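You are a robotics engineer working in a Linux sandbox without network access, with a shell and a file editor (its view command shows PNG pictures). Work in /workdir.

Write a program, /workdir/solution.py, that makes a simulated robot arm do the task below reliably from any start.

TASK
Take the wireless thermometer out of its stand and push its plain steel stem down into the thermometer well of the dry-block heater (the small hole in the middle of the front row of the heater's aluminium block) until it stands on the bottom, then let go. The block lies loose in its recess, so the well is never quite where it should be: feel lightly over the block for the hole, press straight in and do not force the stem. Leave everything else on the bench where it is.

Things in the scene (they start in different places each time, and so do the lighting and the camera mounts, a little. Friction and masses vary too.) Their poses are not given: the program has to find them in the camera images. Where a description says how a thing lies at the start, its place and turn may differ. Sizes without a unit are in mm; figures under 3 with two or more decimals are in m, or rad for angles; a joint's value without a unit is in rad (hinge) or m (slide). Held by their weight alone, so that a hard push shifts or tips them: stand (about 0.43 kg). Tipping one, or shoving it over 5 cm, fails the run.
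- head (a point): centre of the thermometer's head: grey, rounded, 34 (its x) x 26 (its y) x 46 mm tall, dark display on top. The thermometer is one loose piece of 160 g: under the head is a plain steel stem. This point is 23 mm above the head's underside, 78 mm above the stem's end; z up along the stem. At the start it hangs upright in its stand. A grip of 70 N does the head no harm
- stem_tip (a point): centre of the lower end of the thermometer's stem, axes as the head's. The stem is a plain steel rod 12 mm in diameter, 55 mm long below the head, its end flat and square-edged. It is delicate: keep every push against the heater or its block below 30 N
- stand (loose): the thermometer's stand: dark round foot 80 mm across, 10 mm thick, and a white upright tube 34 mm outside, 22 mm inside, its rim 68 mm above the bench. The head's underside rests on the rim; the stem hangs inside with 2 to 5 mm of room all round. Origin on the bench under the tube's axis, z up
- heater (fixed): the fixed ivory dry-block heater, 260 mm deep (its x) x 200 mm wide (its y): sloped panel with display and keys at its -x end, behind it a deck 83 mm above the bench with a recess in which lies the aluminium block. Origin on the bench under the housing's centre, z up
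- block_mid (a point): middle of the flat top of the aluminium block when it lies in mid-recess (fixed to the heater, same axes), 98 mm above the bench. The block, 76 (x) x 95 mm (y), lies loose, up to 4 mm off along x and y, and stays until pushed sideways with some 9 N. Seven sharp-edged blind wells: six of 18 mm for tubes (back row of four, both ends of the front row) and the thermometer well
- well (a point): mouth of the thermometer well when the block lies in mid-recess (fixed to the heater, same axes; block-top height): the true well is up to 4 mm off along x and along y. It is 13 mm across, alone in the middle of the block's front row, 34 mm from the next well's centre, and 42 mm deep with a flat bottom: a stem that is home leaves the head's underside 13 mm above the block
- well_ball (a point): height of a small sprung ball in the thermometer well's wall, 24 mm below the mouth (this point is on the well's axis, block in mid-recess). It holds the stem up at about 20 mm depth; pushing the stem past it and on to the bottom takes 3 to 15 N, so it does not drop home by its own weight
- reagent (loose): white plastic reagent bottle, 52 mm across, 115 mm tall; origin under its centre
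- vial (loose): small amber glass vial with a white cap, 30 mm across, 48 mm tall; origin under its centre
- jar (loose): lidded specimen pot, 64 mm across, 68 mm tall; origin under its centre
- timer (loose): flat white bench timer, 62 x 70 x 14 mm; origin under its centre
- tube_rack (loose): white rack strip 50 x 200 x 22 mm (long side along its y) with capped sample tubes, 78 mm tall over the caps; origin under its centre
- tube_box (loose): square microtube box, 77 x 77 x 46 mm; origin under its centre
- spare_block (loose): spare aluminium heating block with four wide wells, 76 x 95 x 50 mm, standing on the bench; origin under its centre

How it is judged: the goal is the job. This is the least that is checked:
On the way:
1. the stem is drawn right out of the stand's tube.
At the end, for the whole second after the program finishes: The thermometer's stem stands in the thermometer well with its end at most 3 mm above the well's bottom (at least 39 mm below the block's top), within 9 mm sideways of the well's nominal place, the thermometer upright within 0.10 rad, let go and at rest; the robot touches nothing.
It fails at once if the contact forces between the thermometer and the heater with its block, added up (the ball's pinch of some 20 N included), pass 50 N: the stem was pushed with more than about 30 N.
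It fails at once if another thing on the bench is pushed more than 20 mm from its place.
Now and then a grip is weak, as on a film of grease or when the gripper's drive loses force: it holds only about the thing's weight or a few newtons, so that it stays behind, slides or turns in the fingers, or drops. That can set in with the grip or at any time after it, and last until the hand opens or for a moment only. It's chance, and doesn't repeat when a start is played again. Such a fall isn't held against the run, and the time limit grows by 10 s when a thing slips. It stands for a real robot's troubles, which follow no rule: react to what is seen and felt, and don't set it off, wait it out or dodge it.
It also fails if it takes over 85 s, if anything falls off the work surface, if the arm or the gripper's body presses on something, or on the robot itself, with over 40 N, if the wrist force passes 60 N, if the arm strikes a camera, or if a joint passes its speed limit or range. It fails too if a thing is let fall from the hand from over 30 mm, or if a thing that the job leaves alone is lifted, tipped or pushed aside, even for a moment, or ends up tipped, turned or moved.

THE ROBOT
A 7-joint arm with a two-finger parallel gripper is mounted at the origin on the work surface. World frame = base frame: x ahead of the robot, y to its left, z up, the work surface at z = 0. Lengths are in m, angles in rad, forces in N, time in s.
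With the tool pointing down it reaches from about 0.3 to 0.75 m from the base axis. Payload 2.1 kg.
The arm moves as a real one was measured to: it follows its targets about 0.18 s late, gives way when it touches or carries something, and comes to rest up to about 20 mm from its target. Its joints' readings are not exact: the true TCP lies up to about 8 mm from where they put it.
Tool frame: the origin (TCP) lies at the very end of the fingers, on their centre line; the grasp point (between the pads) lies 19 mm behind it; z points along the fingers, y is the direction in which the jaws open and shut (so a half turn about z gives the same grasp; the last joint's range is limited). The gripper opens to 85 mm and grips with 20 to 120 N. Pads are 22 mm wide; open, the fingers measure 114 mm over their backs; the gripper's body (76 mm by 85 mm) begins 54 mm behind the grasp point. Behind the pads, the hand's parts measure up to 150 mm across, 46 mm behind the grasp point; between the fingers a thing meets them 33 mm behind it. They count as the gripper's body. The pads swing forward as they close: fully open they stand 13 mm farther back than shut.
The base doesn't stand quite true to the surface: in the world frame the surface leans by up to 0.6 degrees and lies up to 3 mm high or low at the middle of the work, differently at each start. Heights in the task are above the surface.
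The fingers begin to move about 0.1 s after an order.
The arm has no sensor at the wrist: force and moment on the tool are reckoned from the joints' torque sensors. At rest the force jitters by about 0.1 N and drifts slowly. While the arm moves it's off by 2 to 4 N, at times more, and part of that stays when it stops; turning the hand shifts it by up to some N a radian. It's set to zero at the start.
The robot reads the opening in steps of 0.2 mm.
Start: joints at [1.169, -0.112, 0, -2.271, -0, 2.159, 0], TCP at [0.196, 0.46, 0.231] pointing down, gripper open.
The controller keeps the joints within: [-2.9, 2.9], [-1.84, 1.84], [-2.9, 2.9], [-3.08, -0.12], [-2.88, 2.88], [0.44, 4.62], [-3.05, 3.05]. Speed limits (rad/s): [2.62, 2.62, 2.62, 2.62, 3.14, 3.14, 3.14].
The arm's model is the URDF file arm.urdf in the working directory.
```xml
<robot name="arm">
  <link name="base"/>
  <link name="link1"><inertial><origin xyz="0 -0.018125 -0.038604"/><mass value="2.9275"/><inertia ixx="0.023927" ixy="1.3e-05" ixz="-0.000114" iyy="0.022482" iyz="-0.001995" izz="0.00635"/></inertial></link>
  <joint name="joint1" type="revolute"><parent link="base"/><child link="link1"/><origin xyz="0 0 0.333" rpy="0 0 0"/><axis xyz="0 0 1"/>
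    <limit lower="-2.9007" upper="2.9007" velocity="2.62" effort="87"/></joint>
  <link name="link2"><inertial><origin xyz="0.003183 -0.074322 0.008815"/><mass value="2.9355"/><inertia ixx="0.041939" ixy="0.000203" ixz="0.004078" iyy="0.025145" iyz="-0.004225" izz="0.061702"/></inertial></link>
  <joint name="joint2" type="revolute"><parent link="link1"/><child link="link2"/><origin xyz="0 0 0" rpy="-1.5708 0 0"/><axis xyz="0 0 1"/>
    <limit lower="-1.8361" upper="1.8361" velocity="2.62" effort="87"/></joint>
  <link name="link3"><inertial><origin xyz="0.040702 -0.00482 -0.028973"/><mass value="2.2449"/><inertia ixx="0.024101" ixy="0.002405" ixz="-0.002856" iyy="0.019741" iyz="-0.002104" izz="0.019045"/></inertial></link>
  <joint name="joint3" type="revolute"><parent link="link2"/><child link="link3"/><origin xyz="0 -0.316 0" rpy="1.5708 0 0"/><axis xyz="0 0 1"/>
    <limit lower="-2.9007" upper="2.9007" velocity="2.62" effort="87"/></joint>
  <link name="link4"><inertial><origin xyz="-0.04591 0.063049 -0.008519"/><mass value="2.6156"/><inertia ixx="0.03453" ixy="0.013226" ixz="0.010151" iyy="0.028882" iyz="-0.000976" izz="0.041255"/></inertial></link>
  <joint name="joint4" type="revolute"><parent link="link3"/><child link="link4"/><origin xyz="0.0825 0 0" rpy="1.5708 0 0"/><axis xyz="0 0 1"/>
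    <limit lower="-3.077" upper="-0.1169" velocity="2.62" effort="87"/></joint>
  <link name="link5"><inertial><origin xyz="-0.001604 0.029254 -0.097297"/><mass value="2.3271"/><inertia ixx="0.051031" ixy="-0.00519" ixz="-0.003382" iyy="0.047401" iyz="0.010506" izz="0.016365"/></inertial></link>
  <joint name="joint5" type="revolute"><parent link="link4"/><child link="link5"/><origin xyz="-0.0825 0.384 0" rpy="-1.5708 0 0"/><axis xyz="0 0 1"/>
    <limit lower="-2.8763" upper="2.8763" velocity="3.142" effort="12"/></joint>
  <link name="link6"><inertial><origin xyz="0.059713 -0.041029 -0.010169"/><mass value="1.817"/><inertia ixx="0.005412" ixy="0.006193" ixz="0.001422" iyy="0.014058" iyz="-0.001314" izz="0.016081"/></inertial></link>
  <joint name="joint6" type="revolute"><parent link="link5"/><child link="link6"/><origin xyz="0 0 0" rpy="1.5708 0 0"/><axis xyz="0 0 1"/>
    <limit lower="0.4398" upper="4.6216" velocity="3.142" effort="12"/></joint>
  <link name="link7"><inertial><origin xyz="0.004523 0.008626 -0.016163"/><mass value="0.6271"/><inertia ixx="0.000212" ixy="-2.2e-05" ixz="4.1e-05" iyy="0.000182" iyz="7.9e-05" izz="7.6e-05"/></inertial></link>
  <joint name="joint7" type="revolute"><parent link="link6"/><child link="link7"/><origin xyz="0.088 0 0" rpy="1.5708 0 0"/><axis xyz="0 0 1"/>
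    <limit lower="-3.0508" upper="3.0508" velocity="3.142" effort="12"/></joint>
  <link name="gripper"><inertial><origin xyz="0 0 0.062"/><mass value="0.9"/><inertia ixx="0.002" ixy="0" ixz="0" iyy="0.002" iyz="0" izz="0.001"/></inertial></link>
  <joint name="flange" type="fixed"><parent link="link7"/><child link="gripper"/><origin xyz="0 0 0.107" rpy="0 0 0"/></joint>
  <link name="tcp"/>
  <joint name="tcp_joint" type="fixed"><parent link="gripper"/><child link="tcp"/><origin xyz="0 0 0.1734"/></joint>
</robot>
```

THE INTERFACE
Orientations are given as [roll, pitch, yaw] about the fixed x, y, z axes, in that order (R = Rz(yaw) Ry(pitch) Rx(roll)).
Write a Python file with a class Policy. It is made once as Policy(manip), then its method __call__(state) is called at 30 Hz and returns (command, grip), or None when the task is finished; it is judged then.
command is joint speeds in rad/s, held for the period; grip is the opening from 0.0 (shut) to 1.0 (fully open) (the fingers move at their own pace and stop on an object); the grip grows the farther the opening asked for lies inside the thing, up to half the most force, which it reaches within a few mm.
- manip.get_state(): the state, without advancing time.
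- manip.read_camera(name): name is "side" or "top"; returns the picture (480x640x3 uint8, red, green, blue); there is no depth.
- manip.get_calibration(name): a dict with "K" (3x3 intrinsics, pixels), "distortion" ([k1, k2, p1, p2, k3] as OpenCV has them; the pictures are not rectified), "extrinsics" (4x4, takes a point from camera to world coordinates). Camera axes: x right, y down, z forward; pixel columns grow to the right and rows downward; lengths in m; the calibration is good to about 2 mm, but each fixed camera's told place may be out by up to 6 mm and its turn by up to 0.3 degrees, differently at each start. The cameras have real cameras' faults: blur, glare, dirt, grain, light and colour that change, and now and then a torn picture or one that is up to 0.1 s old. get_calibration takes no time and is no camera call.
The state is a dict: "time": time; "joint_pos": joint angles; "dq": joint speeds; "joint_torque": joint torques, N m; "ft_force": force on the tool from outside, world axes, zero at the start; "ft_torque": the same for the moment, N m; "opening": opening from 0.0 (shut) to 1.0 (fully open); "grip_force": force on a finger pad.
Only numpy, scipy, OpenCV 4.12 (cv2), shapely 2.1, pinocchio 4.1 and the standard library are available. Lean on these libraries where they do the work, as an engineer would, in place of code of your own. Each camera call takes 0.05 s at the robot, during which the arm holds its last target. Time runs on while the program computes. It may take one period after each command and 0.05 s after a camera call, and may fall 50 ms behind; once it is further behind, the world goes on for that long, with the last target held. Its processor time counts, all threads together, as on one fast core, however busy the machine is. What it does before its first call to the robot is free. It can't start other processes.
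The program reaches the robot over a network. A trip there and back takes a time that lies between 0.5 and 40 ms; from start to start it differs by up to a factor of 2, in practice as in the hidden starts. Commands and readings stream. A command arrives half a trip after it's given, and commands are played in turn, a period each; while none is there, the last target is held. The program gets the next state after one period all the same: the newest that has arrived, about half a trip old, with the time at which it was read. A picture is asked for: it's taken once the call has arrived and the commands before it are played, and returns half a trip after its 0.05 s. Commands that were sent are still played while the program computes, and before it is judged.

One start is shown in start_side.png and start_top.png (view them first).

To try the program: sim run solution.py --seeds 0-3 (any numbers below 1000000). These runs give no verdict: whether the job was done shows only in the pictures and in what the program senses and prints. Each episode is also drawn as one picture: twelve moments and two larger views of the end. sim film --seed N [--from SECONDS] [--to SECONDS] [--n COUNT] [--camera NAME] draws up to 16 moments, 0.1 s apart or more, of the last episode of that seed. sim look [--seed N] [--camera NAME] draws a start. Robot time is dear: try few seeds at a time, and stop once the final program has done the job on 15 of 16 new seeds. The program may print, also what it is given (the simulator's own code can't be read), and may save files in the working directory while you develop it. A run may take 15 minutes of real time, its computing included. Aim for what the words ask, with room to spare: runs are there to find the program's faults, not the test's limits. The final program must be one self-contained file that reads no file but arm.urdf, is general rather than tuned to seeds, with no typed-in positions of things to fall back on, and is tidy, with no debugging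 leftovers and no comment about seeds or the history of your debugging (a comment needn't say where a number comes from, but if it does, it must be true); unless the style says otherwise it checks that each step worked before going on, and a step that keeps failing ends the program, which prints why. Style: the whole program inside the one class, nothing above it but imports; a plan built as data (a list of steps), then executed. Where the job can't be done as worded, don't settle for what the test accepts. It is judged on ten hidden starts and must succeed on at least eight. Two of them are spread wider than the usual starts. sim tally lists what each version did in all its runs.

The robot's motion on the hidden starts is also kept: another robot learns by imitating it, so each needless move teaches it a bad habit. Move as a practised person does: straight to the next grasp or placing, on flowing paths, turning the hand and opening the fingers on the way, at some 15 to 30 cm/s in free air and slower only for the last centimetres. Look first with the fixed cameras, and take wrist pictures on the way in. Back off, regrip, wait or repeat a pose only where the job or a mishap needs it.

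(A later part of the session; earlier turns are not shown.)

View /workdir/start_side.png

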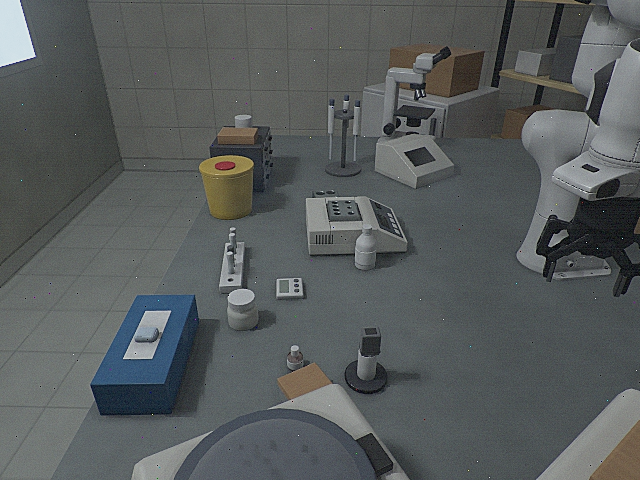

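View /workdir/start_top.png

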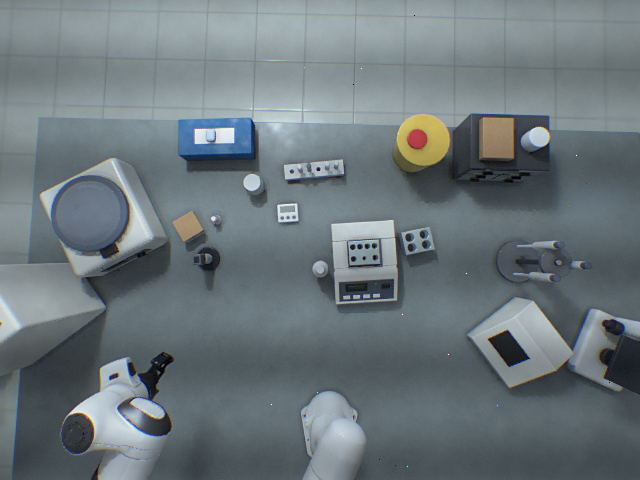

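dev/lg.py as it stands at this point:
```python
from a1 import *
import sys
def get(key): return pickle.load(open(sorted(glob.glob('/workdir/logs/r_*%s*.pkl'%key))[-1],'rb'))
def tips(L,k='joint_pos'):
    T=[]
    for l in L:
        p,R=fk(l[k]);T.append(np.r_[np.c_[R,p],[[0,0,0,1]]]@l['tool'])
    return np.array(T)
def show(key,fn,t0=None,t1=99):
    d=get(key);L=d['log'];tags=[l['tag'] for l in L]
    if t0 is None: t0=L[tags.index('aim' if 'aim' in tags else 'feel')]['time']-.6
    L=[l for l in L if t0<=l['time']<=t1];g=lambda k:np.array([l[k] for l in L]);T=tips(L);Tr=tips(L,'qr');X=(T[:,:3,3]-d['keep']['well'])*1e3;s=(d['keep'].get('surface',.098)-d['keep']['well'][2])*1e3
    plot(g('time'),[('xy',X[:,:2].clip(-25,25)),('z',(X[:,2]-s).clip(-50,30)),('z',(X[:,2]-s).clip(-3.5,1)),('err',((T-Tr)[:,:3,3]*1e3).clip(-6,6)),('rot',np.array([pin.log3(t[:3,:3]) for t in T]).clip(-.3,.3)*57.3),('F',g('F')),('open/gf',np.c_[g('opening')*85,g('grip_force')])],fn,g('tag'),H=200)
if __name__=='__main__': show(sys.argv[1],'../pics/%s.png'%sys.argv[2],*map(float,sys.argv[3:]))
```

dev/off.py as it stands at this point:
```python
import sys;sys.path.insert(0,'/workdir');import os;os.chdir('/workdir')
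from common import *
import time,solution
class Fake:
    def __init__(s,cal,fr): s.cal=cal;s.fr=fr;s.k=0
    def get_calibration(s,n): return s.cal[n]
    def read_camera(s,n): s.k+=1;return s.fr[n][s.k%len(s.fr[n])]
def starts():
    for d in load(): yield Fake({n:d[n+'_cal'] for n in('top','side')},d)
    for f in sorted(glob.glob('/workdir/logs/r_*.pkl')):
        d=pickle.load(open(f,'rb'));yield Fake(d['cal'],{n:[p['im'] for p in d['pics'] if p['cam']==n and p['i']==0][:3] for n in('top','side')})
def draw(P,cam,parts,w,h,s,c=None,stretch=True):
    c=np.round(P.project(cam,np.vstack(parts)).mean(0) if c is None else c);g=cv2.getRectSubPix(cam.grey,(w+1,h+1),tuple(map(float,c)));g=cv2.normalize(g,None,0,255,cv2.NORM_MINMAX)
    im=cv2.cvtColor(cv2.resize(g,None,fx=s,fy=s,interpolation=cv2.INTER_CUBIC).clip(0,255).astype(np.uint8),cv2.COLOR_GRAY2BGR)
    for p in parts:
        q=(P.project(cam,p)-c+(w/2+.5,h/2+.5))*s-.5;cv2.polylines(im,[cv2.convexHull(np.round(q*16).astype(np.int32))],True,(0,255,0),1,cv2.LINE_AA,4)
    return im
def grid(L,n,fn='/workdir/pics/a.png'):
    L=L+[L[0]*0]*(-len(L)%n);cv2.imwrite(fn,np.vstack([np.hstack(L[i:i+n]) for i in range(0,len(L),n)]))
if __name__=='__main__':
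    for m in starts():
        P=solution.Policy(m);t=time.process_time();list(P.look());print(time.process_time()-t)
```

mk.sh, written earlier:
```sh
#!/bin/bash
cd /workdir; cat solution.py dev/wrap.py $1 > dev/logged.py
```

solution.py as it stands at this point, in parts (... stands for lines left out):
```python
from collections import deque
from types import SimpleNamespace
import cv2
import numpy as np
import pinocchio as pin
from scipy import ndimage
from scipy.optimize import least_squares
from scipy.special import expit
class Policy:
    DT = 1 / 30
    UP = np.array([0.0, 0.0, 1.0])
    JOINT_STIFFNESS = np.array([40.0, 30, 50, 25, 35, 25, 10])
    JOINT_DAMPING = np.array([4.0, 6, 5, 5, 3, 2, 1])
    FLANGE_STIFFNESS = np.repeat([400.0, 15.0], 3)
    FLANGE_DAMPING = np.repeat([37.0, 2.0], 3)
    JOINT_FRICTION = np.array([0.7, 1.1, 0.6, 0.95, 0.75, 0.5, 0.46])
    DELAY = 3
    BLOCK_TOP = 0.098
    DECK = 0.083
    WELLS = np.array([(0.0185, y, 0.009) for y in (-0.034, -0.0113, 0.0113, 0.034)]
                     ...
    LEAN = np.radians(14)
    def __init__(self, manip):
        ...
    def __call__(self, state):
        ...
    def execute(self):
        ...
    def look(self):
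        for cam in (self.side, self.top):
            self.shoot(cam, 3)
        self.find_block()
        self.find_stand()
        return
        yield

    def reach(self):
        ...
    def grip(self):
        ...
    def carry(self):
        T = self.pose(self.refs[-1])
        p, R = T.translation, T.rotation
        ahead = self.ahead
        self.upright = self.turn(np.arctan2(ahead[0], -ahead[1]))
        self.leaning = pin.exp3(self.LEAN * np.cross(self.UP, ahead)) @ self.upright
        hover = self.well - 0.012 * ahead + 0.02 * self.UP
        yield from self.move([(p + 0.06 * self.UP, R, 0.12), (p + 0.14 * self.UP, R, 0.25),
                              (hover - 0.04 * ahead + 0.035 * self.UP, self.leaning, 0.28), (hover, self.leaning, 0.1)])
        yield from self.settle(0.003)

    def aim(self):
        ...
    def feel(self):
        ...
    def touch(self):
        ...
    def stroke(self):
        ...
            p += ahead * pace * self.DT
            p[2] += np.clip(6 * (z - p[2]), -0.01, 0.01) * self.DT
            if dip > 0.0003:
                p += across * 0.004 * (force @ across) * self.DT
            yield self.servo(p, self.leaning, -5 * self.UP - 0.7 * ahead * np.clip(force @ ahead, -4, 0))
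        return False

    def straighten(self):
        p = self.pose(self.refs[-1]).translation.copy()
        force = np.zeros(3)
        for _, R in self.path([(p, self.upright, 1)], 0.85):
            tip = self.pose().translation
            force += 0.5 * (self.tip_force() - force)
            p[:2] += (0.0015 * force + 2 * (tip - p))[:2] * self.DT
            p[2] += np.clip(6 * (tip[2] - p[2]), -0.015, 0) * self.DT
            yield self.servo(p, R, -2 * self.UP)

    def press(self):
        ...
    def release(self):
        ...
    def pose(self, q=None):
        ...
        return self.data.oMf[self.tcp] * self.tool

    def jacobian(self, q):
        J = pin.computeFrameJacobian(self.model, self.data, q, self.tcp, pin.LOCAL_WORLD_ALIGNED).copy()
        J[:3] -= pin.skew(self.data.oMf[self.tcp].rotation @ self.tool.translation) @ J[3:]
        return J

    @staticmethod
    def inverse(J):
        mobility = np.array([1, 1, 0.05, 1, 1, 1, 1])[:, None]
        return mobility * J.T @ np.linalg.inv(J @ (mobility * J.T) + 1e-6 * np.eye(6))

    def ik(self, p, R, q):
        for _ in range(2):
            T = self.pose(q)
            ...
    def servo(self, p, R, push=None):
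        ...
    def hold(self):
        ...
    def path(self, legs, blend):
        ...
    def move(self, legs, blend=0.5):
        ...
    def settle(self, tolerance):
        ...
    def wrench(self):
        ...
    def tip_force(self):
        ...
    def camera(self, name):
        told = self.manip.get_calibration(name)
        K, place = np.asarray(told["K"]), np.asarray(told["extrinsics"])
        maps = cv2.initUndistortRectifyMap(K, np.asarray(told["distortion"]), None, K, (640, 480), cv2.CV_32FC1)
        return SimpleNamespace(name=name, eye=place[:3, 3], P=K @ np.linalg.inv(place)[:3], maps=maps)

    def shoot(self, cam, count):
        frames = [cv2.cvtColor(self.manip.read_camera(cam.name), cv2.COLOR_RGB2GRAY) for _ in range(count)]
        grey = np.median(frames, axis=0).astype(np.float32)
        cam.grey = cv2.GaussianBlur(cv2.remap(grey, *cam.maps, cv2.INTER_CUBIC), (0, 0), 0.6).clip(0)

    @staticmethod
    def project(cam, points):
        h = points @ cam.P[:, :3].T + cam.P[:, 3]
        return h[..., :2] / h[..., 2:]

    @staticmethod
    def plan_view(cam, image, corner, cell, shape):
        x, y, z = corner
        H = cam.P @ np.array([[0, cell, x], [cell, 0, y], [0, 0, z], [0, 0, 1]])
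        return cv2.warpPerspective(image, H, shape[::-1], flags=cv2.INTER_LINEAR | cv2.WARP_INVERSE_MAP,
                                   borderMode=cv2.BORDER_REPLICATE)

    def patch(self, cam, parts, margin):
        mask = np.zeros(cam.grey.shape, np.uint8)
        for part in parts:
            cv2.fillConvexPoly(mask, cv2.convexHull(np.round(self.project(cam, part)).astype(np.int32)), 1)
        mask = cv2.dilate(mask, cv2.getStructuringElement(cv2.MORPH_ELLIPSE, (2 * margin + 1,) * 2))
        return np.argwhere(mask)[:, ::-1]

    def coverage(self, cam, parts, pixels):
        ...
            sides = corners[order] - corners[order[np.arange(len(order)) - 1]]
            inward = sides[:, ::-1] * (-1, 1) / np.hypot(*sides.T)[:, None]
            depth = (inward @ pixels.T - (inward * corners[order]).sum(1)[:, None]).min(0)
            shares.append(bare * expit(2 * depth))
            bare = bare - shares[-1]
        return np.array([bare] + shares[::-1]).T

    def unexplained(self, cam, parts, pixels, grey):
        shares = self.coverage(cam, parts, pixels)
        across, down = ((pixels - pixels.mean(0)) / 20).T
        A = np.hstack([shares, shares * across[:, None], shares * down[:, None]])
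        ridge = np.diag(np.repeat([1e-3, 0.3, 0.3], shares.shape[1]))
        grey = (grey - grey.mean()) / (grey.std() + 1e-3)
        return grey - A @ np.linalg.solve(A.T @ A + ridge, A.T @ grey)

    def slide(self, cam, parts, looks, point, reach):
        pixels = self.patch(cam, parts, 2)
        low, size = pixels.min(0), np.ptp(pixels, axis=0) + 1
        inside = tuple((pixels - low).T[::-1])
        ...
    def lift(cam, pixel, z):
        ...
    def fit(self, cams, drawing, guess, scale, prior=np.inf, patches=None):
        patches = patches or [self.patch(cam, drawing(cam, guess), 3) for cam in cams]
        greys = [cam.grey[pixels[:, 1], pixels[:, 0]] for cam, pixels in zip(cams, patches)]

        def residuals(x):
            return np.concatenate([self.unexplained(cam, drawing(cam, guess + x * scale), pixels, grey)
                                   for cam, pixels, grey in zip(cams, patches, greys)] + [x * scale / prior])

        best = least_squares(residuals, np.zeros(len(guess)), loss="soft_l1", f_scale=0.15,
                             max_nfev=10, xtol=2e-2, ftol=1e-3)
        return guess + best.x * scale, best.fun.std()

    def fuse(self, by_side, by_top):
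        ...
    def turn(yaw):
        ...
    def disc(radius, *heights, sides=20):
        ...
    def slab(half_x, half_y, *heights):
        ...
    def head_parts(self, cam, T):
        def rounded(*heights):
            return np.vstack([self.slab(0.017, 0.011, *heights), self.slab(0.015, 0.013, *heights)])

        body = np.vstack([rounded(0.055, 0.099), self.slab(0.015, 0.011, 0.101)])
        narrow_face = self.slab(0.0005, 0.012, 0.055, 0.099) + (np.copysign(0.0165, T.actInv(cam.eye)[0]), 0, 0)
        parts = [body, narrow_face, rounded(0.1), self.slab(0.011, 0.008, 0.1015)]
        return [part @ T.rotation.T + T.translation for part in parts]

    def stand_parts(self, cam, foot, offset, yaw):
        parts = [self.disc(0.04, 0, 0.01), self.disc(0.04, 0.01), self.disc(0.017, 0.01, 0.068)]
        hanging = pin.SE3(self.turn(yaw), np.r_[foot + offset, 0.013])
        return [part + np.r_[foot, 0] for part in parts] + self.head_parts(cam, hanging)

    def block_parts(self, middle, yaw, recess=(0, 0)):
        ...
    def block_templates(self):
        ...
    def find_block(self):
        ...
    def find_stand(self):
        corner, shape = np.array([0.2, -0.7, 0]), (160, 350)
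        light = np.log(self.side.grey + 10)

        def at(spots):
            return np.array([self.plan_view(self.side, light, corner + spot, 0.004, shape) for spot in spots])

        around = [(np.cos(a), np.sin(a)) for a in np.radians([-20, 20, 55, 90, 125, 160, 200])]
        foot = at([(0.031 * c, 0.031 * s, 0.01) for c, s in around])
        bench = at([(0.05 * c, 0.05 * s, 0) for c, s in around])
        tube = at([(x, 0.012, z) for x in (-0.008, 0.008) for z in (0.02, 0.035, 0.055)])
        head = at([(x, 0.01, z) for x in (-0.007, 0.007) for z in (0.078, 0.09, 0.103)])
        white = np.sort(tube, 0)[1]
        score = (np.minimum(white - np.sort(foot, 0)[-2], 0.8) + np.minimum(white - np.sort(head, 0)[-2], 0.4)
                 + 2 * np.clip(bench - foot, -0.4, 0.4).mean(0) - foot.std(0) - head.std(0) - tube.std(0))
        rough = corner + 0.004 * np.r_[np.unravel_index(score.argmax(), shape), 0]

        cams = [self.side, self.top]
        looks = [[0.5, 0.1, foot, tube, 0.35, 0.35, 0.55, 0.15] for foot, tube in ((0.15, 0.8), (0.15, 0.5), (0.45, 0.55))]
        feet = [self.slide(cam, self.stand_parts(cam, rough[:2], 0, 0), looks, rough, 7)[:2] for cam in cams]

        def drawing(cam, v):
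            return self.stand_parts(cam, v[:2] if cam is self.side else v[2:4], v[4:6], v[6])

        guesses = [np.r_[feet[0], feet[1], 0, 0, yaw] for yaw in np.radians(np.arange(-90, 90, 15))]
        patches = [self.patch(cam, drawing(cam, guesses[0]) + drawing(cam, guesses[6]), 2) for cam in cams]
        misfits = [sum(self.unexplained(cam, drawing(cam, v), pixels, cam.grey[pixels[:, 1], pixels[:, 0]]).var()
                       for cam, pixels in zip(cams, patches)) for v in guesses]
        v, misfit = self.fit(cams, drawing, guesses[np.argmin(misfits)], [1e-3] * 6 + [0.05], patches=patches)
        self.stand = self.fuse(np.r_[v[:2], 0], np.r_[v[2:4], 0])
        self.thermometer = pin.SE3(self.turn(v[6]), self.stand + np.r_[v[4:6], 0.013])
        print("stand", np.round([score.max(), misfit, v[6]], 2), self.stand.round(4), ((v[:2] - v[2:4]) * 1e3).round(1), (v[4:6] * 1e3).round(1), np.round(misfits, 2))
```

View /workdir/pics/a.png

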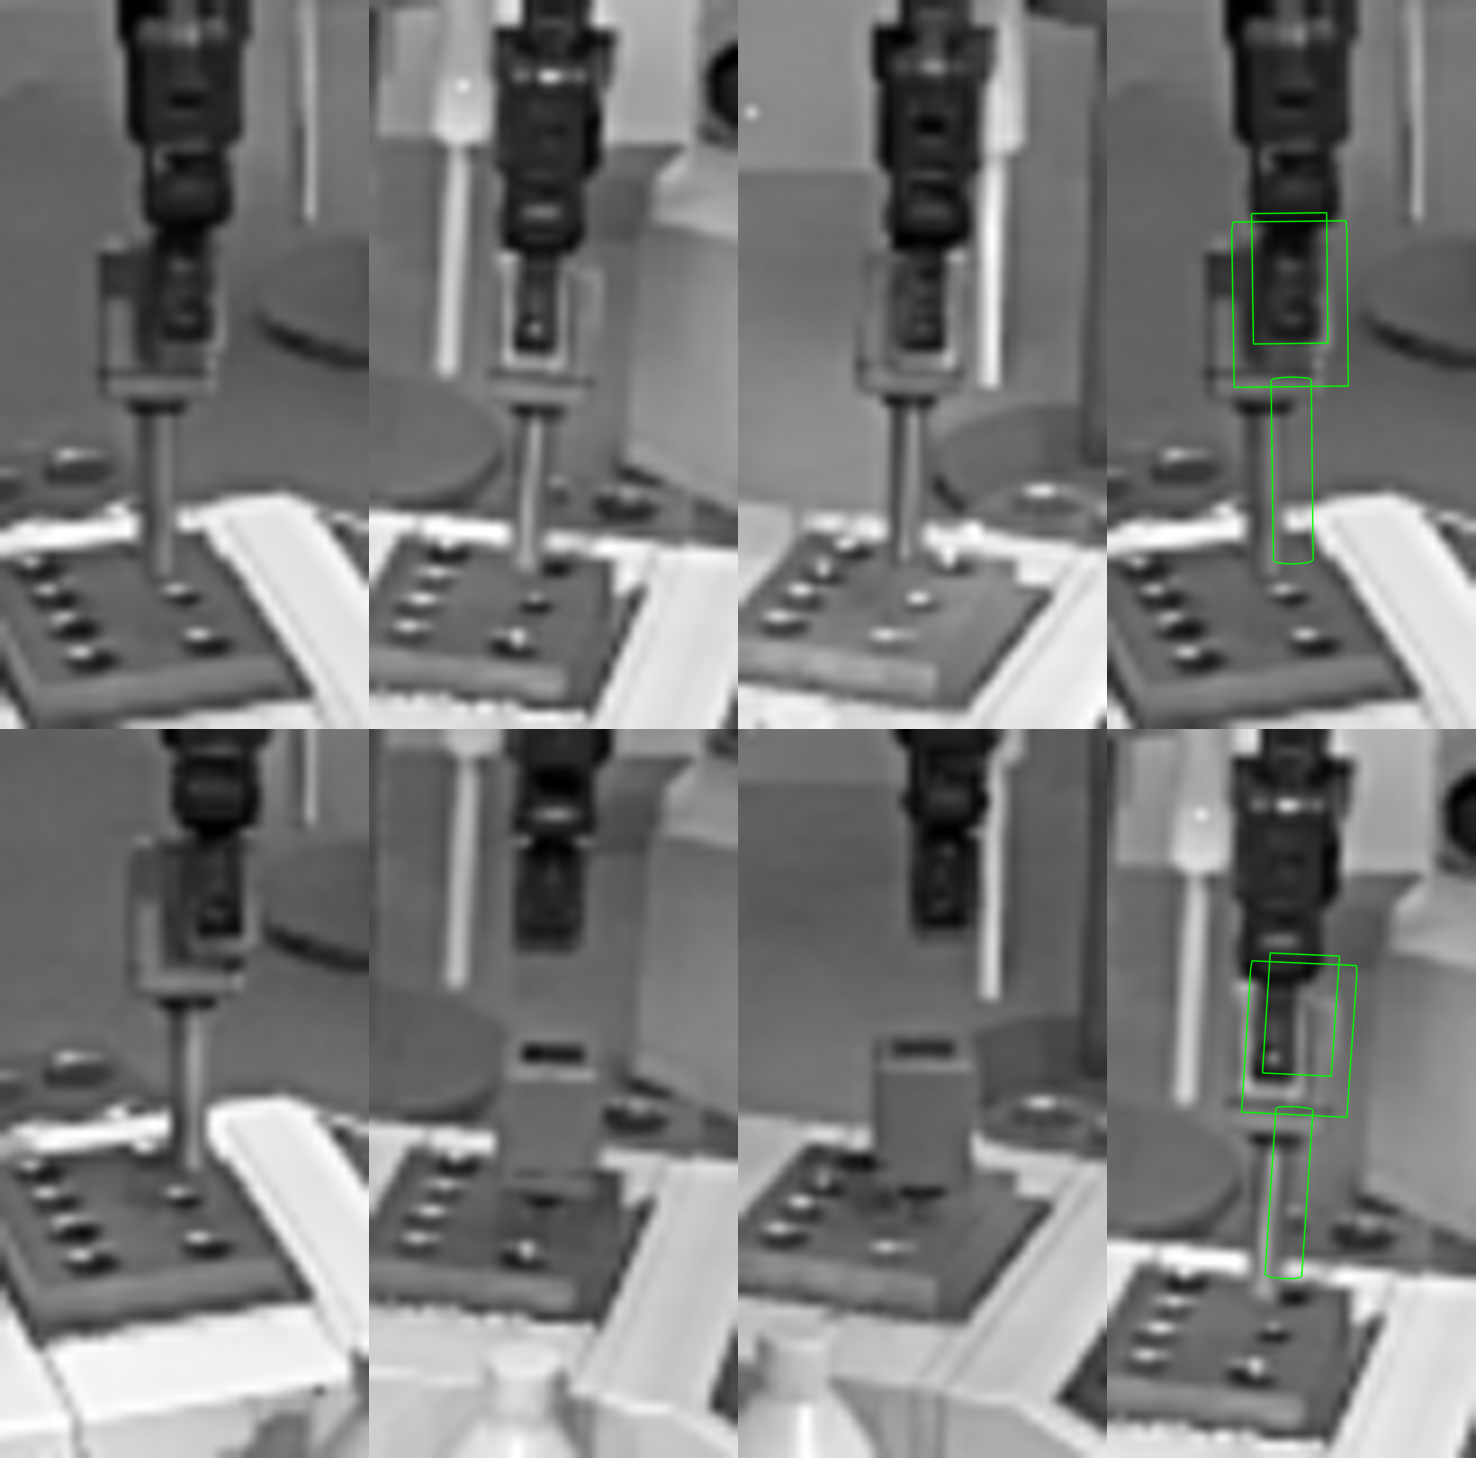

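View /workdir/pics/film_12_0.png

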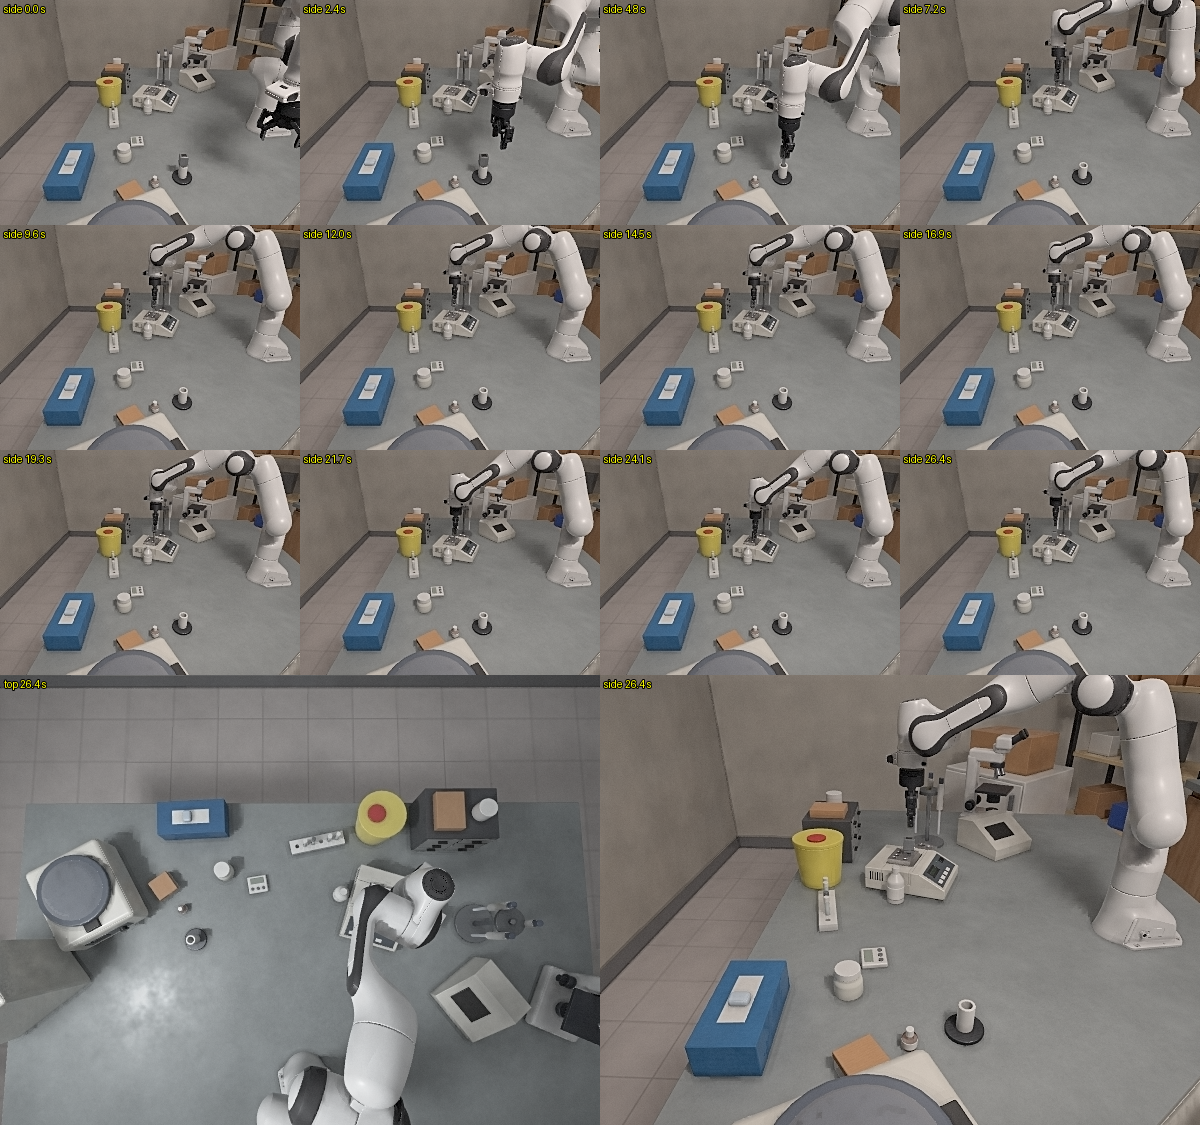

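```bash
cd /workdir/dev; cat > h2.py <<'E'
from lg import *
from off import *
A=[]
for f in sorted(glob.glob('/workdir/logs/r_*.pkl')):
    d=pickle.load(open(f,'rb'));K=d['keep']
    fr={n:[p['im'] for p in d['pics'] if p['cam']==n and p['i']==0] for n in('top','side')};m=Fake(d['cal'],fr);P=solution.Policy(m);list(P.look())
    print('surface',K['surface'])
    S=lambda cam,v:P.stand_parts(cam,v,0,0)[:3]
    for cam in(P.top,P.side):
        v0=P.slide(cam,S(cam,P.stand[:2]),[[.5,.1,.15,.8]],P.stand,5)[:2];a,_=P.fit([cam],lambda c,v:P.stand_parts(c,v,0,0),v0,1e-3)
        A.append(draw(P,cam,[],60,60,6,P.project(cam,P.pose(d['log'][0]['joint_pos']).act(np.array([0,0,.1])))))
        m.fr[cam.name]=[[p['im'] for p in d['pics'] if p['cam']==cam.name][-1]];P.shoot(cam,1);b,_=P.fit([cam],S,P.slide(cam,S(cam,P.stand[:2]),[[.5,.1,.15,.8]],P.stand,5)[:2],1e-3);print('moved',cam.name,(b-a)*1e3)
L,PP=pickle.load(open('logs/e1.pkl','rb'));m=Fake(*PP[0]);P=solution.Policy(m)
def hand(P,q,w):
    P.pose(q);T=P.data.oMf[P.tcp];fw=-.013*((w-.0)/.085)**2
    box=lambda hx,y0,y1,z0,z1:np.array([(i*hx,y,z) for i in(-1,1) for y in(y0,y1) for z in(z0,z1)])
    out=[]
    for s in(1,-1):
        out+=[(b+(0,w/2,fw))*(1,s,1)@T.rotation.T+T.translation for b in(box(.011,0,.008,-.038,0),box(.0135,0,.025,-.062,-.038))]
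    return out
for p,w in zip(PP[1:],(.085,.085,.026,.026,.026,.026,.026)):
    m.fr['side']=[p['side']];P.shoot(P.side,1);A.append(draw(P,P.side,hand(P,p['q'],w),60,60,6))
grid(A,4)
E
python3 h2.py | grep -v '^block\|^stand'
```

View /workdir/pics/a.png

```text
surface 0.09889139306904547
moved top [0.5288 3.7012]
moved side [0.1895 1.7474]
surface 0.09352500949681433
moved top [-0.4954  2.8155]
moved side [ 0.048  -0.0475]
surface 0.09533251408194957
moved top [-1.0803  1.058 ]
moved side [-0.1619  0.3473]
```

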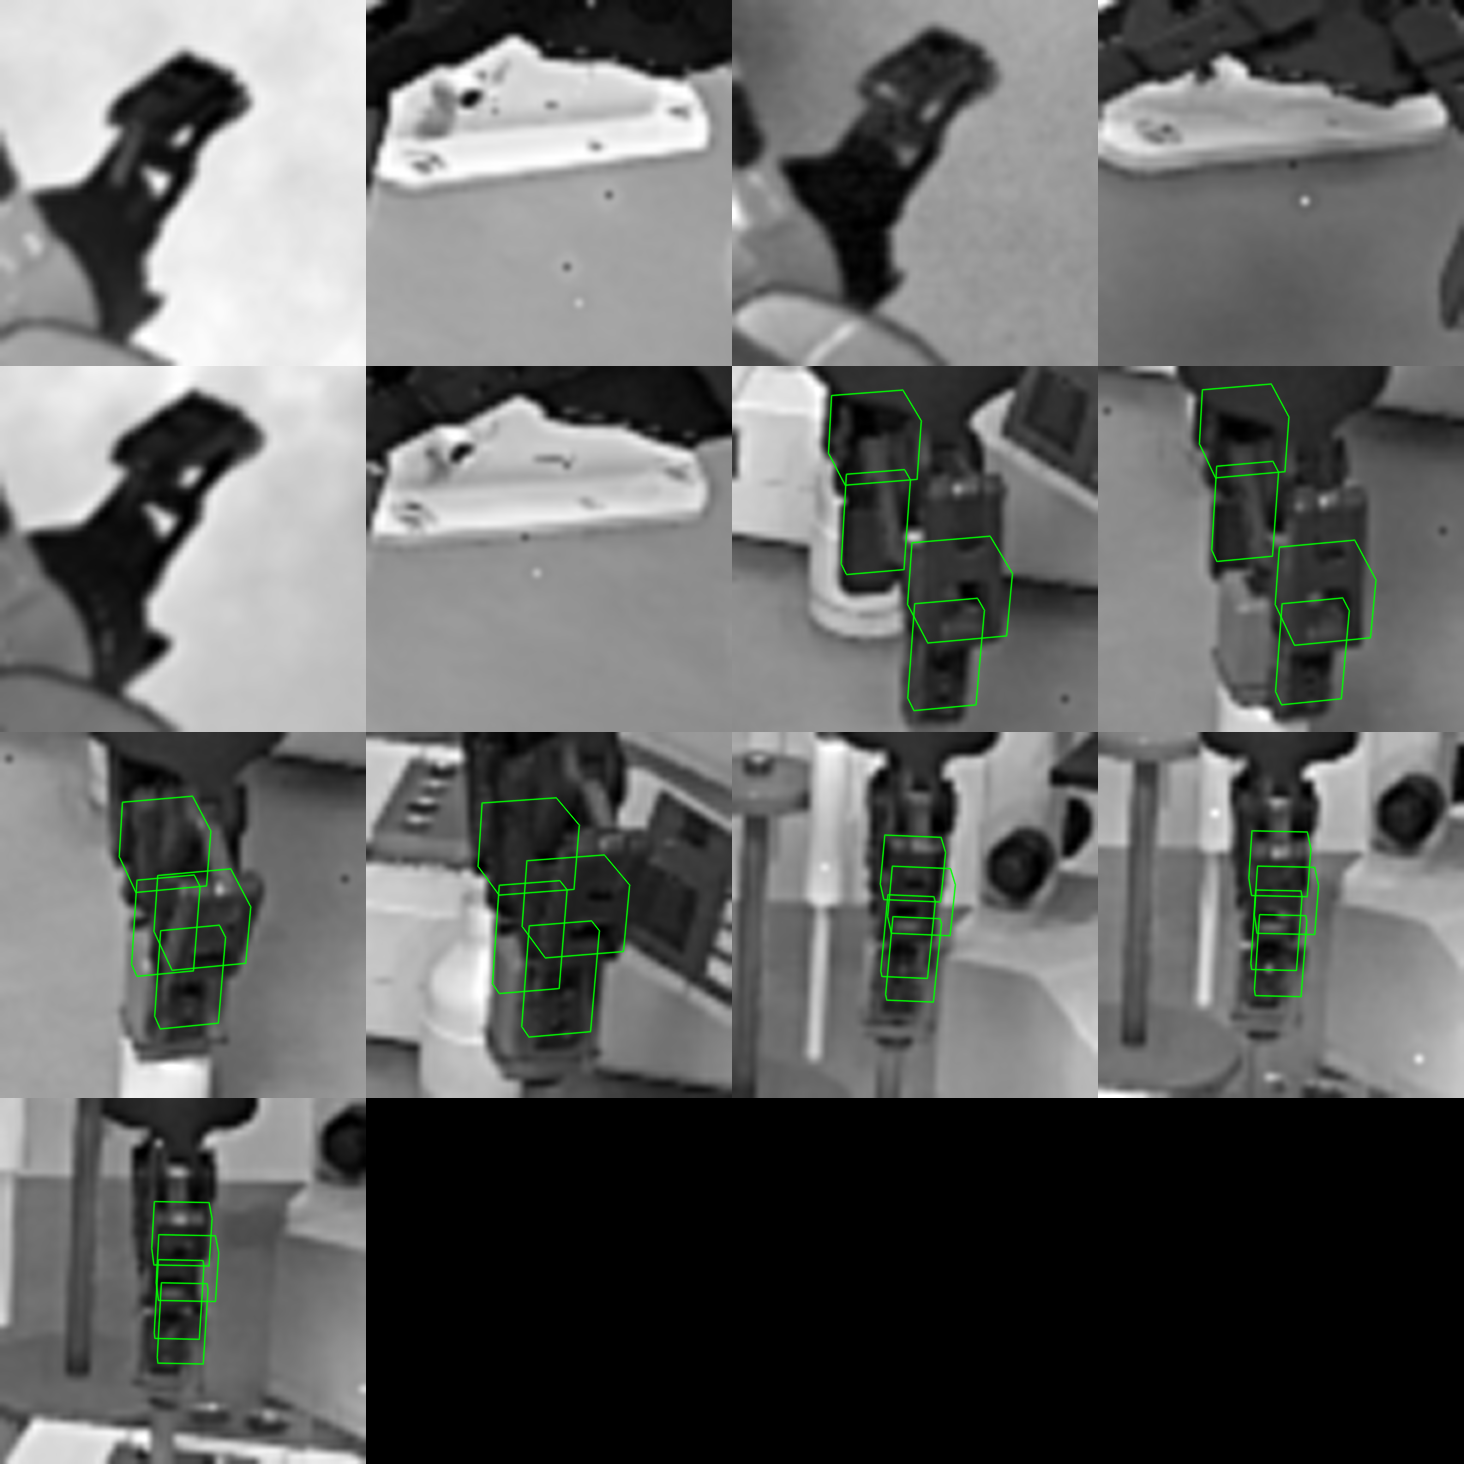

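```bash
cd /workdir; python3 - <<'E'
s=open('solution.py').read()
s=s.replace('''    def unexplained(self, cam, parts, pixels, grey):
        shares = self.coverage(cam, parts, pixels)
        across, down = ((pixels - pixels.mean(0)) / 20).T
        A = np.hstack([shares, shares * across[:, None], shares * down[:, None]])
        ridge = np.diag(np.repeat([1e-3, 0.3, 0.3], shares.shape[1]))
        grey = (grey - grey.mean()) / (grey.std() + 1e-3)
''','''    def unexplained(self, cam, parts, pixels):
        shares = self.coverage(cam, parts, pixels)
        across, down = ((pixels - pixels.mean(0)) / 20).T
        grey, behind = (image[pixels[:, 1], pixels[:, 0]] for image in (cam.grey, cam.behind))
        A = np.c_[shares, shares * across[:, None], shares * down[:, None], shares[:, 0] * behind / 50]
        ridge = np.diag(np.r_[np.repeat([1e-3, 0.3, 0.3], shares.shape[1]), 1e-3])
        grey = (grey - grey.mean()) / (grey.std() + 1e-3)
''')
s=s.replace('''        greys = [cam.grey[pixels[:, 1], pixels[:, 0]] for cam, pixels in zip(cams, patches)]
''','').replace('''pixels, grey)
                                   for cam, pixels, grey in zip(cams, patches, greys)]''','''pixels)
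                                   for cam, pixels in zip(cams, patches)]''').replace("pixels, cam.grey[pixels[:, 1], pixels[:, 0]]).var()","pixels).var()")
s=s.replace("P=K @ np.linalg.inv(place)[:3], maps=maps)","P=K @ np.linalg.inv(place)[:3], maps=maps,\n                               behind=np.zeros((480, 640), np.float32))")
s=s.replace('''        self.find_stand()
''','''        self.find_stand()
        for cam in (self.side, self.top):
            cam.behind = cam.grey
''')
s=s.replace('''    @staticmethod
    def lift(''','''    def spot(self, cam, parts, across, down, hidden=()):
        pixels = self.patch(cam, parts, 2)
        shares = self.coverage(cam, parts, pixels).astype(np.float32)
        shifts = np.array([(u, v) for u in across for v in down])
        index = (shifts @ (1, 640))[:, None] + pixels @ (1, 640)
        now, before = (np.log(image.take(index, mode="clip") + 10) - 4.5 for image in (cam.grey, cam.behind))
        visible = 1 - self.outline(cam, hidden, 1).take(index, mode="clip").astype(np.float32)
        change = (now - before) * visible
        plain = (change ** 2).sum(1) - change.sum(1) ** 2 / (visible.sum(1) + 1)
        rest = (now - shares[:, 0] * before) * visible
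        count = shares.shape[1]
        gram = (visible @ (shares[:, :, None] * shares[:, None]).reshape(len(pixels), -1)).reshape(-1, count, count)
        sums = rest @ shares
        shades = np.linalg.solve(gram + 0.1 * np.eye(count), sums[..., None])[..., 0]
        gain = plain - (rest ** 2).sum(1) + (shades * sums).sum(1)
        return gain.max(), shifts[gain.argmax()]

    @staticmethod
    def lift(''')
s=s.replace('''    def patch(self, cam, parts, margin):
''','''    def outline(self, cam, parts, margin):
''').replace('''        mask = cv2.dilate(mask, cv2.getStructuringElement(cv2.MORPH_ELLIPSE, (2 * margin + 1,) * 2))
        return np.argwhere(mask)[:, ::-1]
''','''        return cv2.dilate(mask, cv2.getStructuringElement(cv2.MORPH_ELLIPSE, (2 * margin + 1,) * 2))

    def patch(self, cam, parts, margin):
        return cv2.findNonZero(self.outline(cam, parts, margin))[:, 0]
''')
s=s.replace('''    def stand_parts(''','''    def held_parts(self, T):
        parts = [self.disc(0.006, 0, 0.055, sides=12), self.slab(0.002, 0.0055, 0.001, 0.055),
                 self.disc(0.009, 0.053, 0.055, sides=12), self.slab(0.0165, 0.012, 0.055, 0.1),
                 self.slab(0.0165, 0.0005, 0.0595, 0.0605) + (0, np.copysign(0.013, T.actInv(self.side.eye)[1]), 0)]
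        return [part @ T.rotation.T + T.translation for part in parts]

    def finger_parts(self, T):
        near = np.sign(T.actInv(self.side.eye)[1])
        parts = [self.slab(0.011, 0.004, -0.039, -0.001) + (0, near * 0.017, 0),
                 self.slab(0.0135, 0.012, -0.066, -0.04) + (0, near * 0.025, 0),
                 self.slab(0.0185, 0.025, -0.105, -0.07) + (0, near * 0.025, 0)]
        return [part @ T.rotation.T + T.translation for part in parts]

    def stand_parts(''')
s+='''
    def find_in_hand(self):
        cam, told = self.side, self.pose()
        hand = told * self.tool.inverse()
        depth = (cam.P @ np.r_[told.translation, 1])[2]
        per_pixel = np.linalg.inv(cam.P[:, :3])[:, :2] * depth
        head = told.act(np.array([0, 0, 0.078]))

        def shifted(T, shift, tilt=0.0):
            R = pin.exp3(tilt * told.rotation[:, 1])
            return pin.SE3(R, head - R @ head + per_pixel @ shift) * T

        _, shift = self.spot(cam, self.finger_parts(hand), range(-6, 7), range(-6, 7))
        fingers = self.finger_parts(shifted(hand, shift))
        tries = [(*self.spot(cam, self.held_parts(shifted(told, shift, tilt)), range(-5, 6), range(-8, 12), fingers), tilt)
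                 for tilt in np.radians([0, -4, 4, -9, 9, -15, 15, -22, 22, -30, 30])]
        gain, slid, tilt = max(tries, key=lambda t: t[0] * (1 - 0.3 * abs(t[2])))
        guess = np.r_[shift, shift + slid, tilt]

        def drawing(cam, v):
            return self.held_parts(shifted(told, v[2:4], v[4])) + self.finger_parts(shifted(hand, v[:2]))

        v, misfit = self.fit([cam], drawing, guess, (0.5, 0.5, 0.5, 0.5, 0.02), (5, 5, 5, 5, 0.02),
                             [self.patch(cam, drawing(cam, guess)[:-1], 2)])
        self.dbg = drawing(cam, v)
        print("hand", guess.round(2), v.round(3), round(misfit, 2), np.round([t[0] for t in tries], 1))
        return shifted(hand, v[:2]), shifted(told, v[2:4], v[4])
'''
open('solution.py','w').write(s)
E
cd dev; cat > h3.py <<'E'
from lg import *
from off import *
import io,contextlib
A=[]
for f in sorted(glob.glob('/workdir/logs/r_*.pkl')):
    d=pickle.load(open(f,'rb'));K=d['keep'];L=d['log']
    fr={n:[p['im'] for p in d['pics'] if p['cam']==n and p['i']==0] for n in('top','side')};m=Fake(d['cal'],fr);P=solution.Policy(m)
    with contextlib.redirect_stdout(io.StringIO()): list(P.look())
    aim=[p for p in d['pics'] if p['step']=='aim'];m.fr['side']=[p['im'] for p in aim];P.shoot(P.side,2);P.state=aim[0]['st']
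    t=time.process_time();H,T=P.find_in_hand();t=time.process_time()-t
    X=tips(L)[:,:3,3];tags=np.array([l['tag'] for l in L]);k=np.nonzero((X[:,2]<K['surface']-.005)&(np.cumsum(tags=='stroke')>0))[0][0]
    hole=np.r_[X[k,:2],K['surface']-.0012];err=T.translation-P.pose().translation
    pred=P.lift(P.side,P.project(P.side,hole+err),.098);print('   hole felt - hole seen',((pred-P.well_by_side)*1e3).round(1),t)
    A.append(draw(P,P.side,P.dbg+[P.disc(.0065,0)+P.well_by_side],40,80,9,P.project(P.side,T.translation+(0,0,.06))))
grid(A,4)
E
OMP_NUM_THREADS=1 python3 h3.py
```

View /workdir/pics/a.png

```text
hand [ 0.  1. -4.  2.  0.] [ 0.394 -0.545 -3.902  2.095  0.005] 0.42 [15.8 13.6 14.7 10.3 10.2 10.1  4.3  8.3  2.8  6.3  4.2]
   hole felt - hole seen [-0.1  0.6  0. ] 0.211942756
hand [-3.  2. -2.  3.  0.] [-2.166  1.63  -1.987  2.508 -0.01 ] 0.46 [10.   9.7  9.   8.9  8.   7.9  5.3  6.4  5.   3.7  4. ]
   hole felt - hole seen [4.3 0.3 0. ] 0.176463606
hand [ 0.  2. -1.  1.  0.] [-0.587  1.351 -1.167  0.992 -0.001] 0.33 [7.5 7.  6.1 3.8 4.3 1.3 1.7 1.5 0.8 2.2 1.4]
   hole felt - hole seen [-0.8 -4.4  0. ] 0.15278872600000026
```

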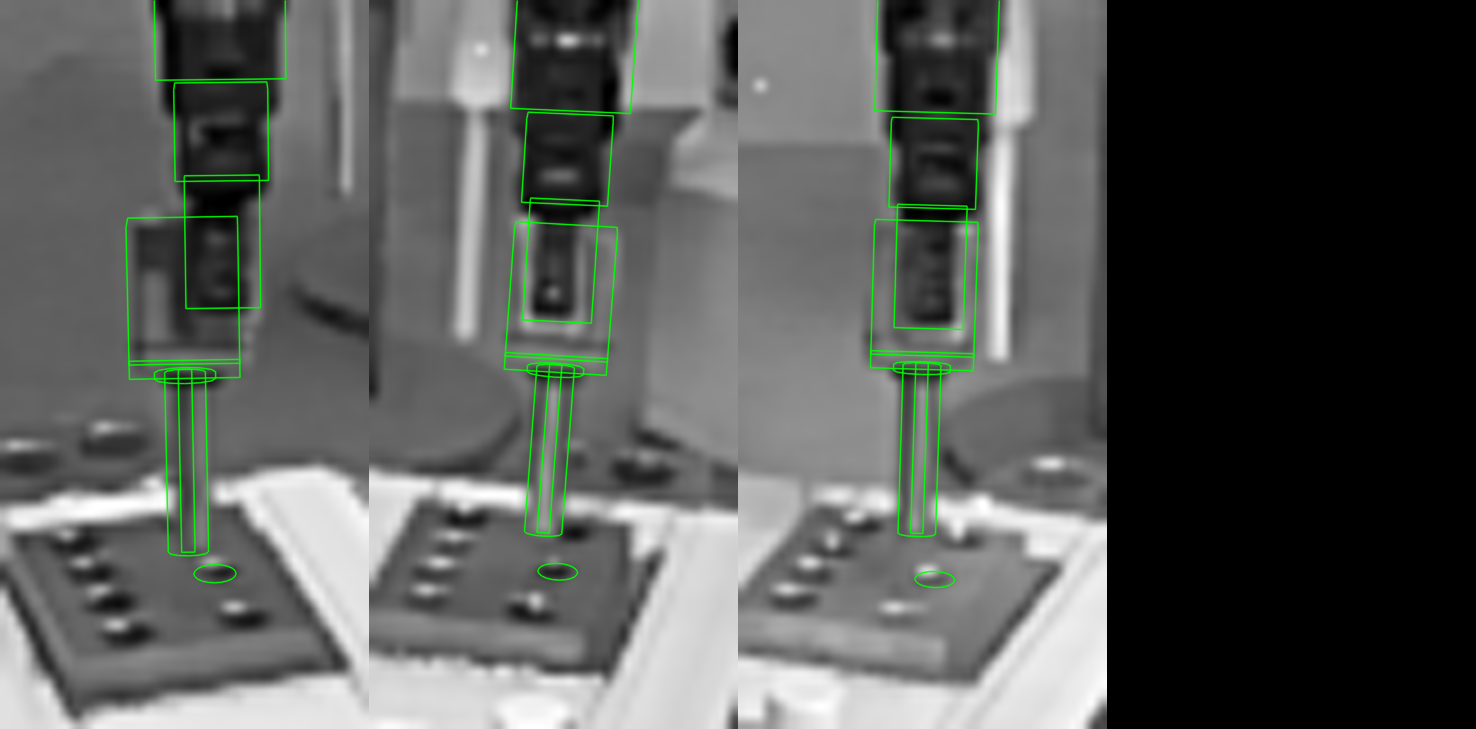

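```bash
cd /workdir; python3 - <<'E'
s=open('solution.py').read()
a=s.index("        hover = self.well - 0.012");b=s.index("    def straighten")
s=s[:a]+'''        hover = self.well - 0.05 * ahead + 0.036 * self.UP
        yield from self.move([(p + 0.06 * self.UP, R, 0.12), (p + 0.14 * self.UP, R, 0.25),
                              (hover - 0.025 * ahead + 0.012 * self.UP, self.leaning, 0.28), (hover, self.leaning, 0.14)])
        for _ in range(3):
            yield self.hold()

    def aim(self):
        self.shoot(self.side, 2)
        self.state = self.manip.get_state()
        hand, stem = self.find_in_hand()
        self.mouth = self.well_by_side - (stem.translation - self.pose().translation)
        return
        yield

    def feel(self):
        across = np.cross(self.UP, self.ahead)
        for offset in (0, 0.004, -0.004, 0.008, -0.008):
            yield from self.touch(self.mouth + offset * across - 0.012 * self.ahead + 0.0015 * self.UP)
            if (yield from self.stroke()):
                return
            yield from self.move([(self.pose().translation + 0.015 * self.UP, self.leaning, 0.04)], 0.3)
        return "no hole"

    def touch(self, landing):
        self.step = "touch"
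        ray = (self.mouth - self.side.eye) / (self.side.eye[2] - self.mouth[2])
        near, far = (landing + ray * (landing[2] - self.BLOCK_TOP - height) for height in (0.009, -0.012))
        seen = deque(maxlen=12)
        for p, R in self.path([(near, self.leaning, 0.08), (far, self.leaning, 0.034)], 0.3):
            seen.append(self.wrench())
            self.zero = np.mean(list(seen)[:-3] or seen, 0)
            z = self.pose().translation[2]
            lag = z - self.pose(self.refs[0]).translation[2]
            if len(seen) > 8 and self.tip_force()[2] + 1500 * np.clip(lag, 0, 0.002) > 4:
                return
            yield self.servo(p, R)

    def stroke(self):
        self.step = "stroke"
        ahead, across = self.ahead, np.cross(self.UP, self.ahead)
        p = self.pose(self.refs[-1]).translation.copy()
        self.surface = p[2] = self.pose().translation[2]
        self.refs[-1] = self.ik(p, self.leaning, self.refs[-1])
        force, travel, dip = np.zeros(3), 0.0, 0.0
        while travel < (0.02 if dip < 0.001 else 0.028):
            z = self.pose().translation[2]
            force += 0.5 * (self.tip_force() - force)
            dip = self.surface - z
            if dip > 0.003:
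                return True
            pace = 0.012 * np.clip((4 + force @ ahead) / 1.5, -0.5, 1)
            travel += max(pace, 0.003) * self.DT
            p += ahead * pace * self.DT
            p[2] += np.clip(6 * (z - p[2]), -0.01, 0.01) * self.DT
            if dip > 0.0004:
                p += across * 0.004 * (force @ across) * self.DT
            yield self.servo(p, self.leaning, -5 * self.UP - 0.7 * ahead * np.clip(force @ ahead, -4, 0))
        return False

'''+s[b:]
open('solution.py','w').write(s)
E
dev/mk.sh; sim run dev/logged.py --seeds 3-6 | cut -c1-150
```

```text
seed 3: ran (15.95 s, 0.94 s of it while the program computed)
  peaks (forces smoothed over 0.04 s; joint_speed as a share of its limit): {'wrist_N': 19.07, 'joint_speed': 0.28}
  printed:
    block [0.77 0.3  0.48 0.05] [ 0.5137 -0.2519  0.0978] [-2.6  3.2 -0. ] [-1.7 -5.2]
    stand [ 1.67  0.29 -0.22] [ 0.4598  0.288  -0.0007] [-0.7  6. ] [0.3 2.1] [0.28 0.27 0.26 0.24 0.21 0.18 0.2  0.23 0.25 0.26 0.26 0.28]
    hand [ 0. -1. -2.  0.  0.] [ 0.726 -1.491 -1.396 -0.065 -0.024] 0.42 [14.5 13.3 13.2  8.7 11.1  3.4  8.3  3.1  4.8  3.1  4.6]
    press stuck at 0.0324
    log /workdir/logs/r_1799218839_10358.pkl
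seed 4: ran (15.21 s, 0.8 s of it while the program computed)
  peaks (forces smoothed over 0.04 s; joint_speed as a share of its limit): {'wrist_N': 6.6, 'joint_speed': 0.29}
  printed:
    block [ 0.78  0.25  0.38 -0.26] [ 0.5303 -0.1329  0.0976] [ 8.3  4.2 -0. ] [-5.5 -2.7]
    stand [1.81 0.35 0.13] [5.082e-01 1.451e-01 1.000e-04] [ 5.  -1.6] [2.2 0.3] [0.34 0.32 0.35 0.35 0.34 0.31 0.27 0.26 0.29 0.32 0.33 0.33]
    hand [-1.  1. -2.  1.  0.] [-5.040e-01  1.445e+00 -2.171e+00  7.250e-01  1.000e-03] 0.28 [54.8 46.4 50.7 36.4 37.8 26.1 26.5 24.1 29.8 26.3 30.2]
    depth 0.041184190178820496 [-0.92778998  0.72879246  8.29785288]
    log /workdir/logs/r_1799218839_10357.pkl
seed 5: ran (15.73 s, 0.62 s of it while the program computed)
  peaks (forces smoothed over 0.04 s; joint_speed as a share of its limit): {'wrist_N': 4.75, 'joint_speed': 0.24}
  printed:
    block [ 0.72  0.32  0.42 -0.13] [ 0.5058 -0.195   0.0973] [ 2.7  8.9 -0. ] [-2.3 -8.3]
    stand [1.85 0.34 0.7 ] [5.407e-01 2.161e-01 2.000e-04] [ 1.1 -1.7] [ 1.2 -0.3] [0.39 0.38 0.37 0.35 0.34 0.35 0.35 0.33 0.29 0.28 0.31 0.36]
    hand [ 0.  2. -1.  1.  0.] [ 8.500e-02  1.237e+00 -4.990e-01  1.357e+00 -1.000e-03] 0.54 [9.3 8.5 8.8 7.  6.7 5.3 3.  1.8 1.1 0.2 0.4]
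    depth 0.041095941941716466 [-2.48517334  0.4412113   5.65229376]
    log /workdir/logs/r_1799218839_10362.pkl
seed 6: ran (15.72 s, 1.14 s of it while the program computed)
  peaks (forces smoothed over 0.04 s; joint_speed as a share of its limit): {'wrist_N': 18.83, 'joint_speed': 0.39}
  printed:
    block [ 0.82  0.26  0.45 -0.07] [ 0.4897 -0.0848  0.0982] [-0.8 -2.3 -0. ] [-3. -2.]
    stand [1.63 0.32 0.01] [5.785e-01 3.434e-01 2.000e-04] [ 2.9 -1.7] [-0.3  2. ] [0.35 0.3  0.32 0.32 0.3  0.26 0.22 0.26 0.29 0.31 0.32 0.32]
    hand [ 2.  0. -1. -1.  0.] [ 1.655  0.26  -0.747 -0.823 -0.   ] 0.31 [70.4 65.4 64.2 53.2 53.3 46.4 48.3 45.6 49.1 43.6 49.8]
    press stuck at 0.0366
    log /workdir/logs/r_1799218839_10361.pkl
seed 3 drawn, picture: /workdir/pics/film_16_3.png
seed 4 drawn, picture: /workdir/pics/film_16_4.png
seed 5 drawn, picture: /workdir/pics/film_16_5.png
seed 6 drawn, picture: /workdir/pics/film_16_6.png
4 run
```

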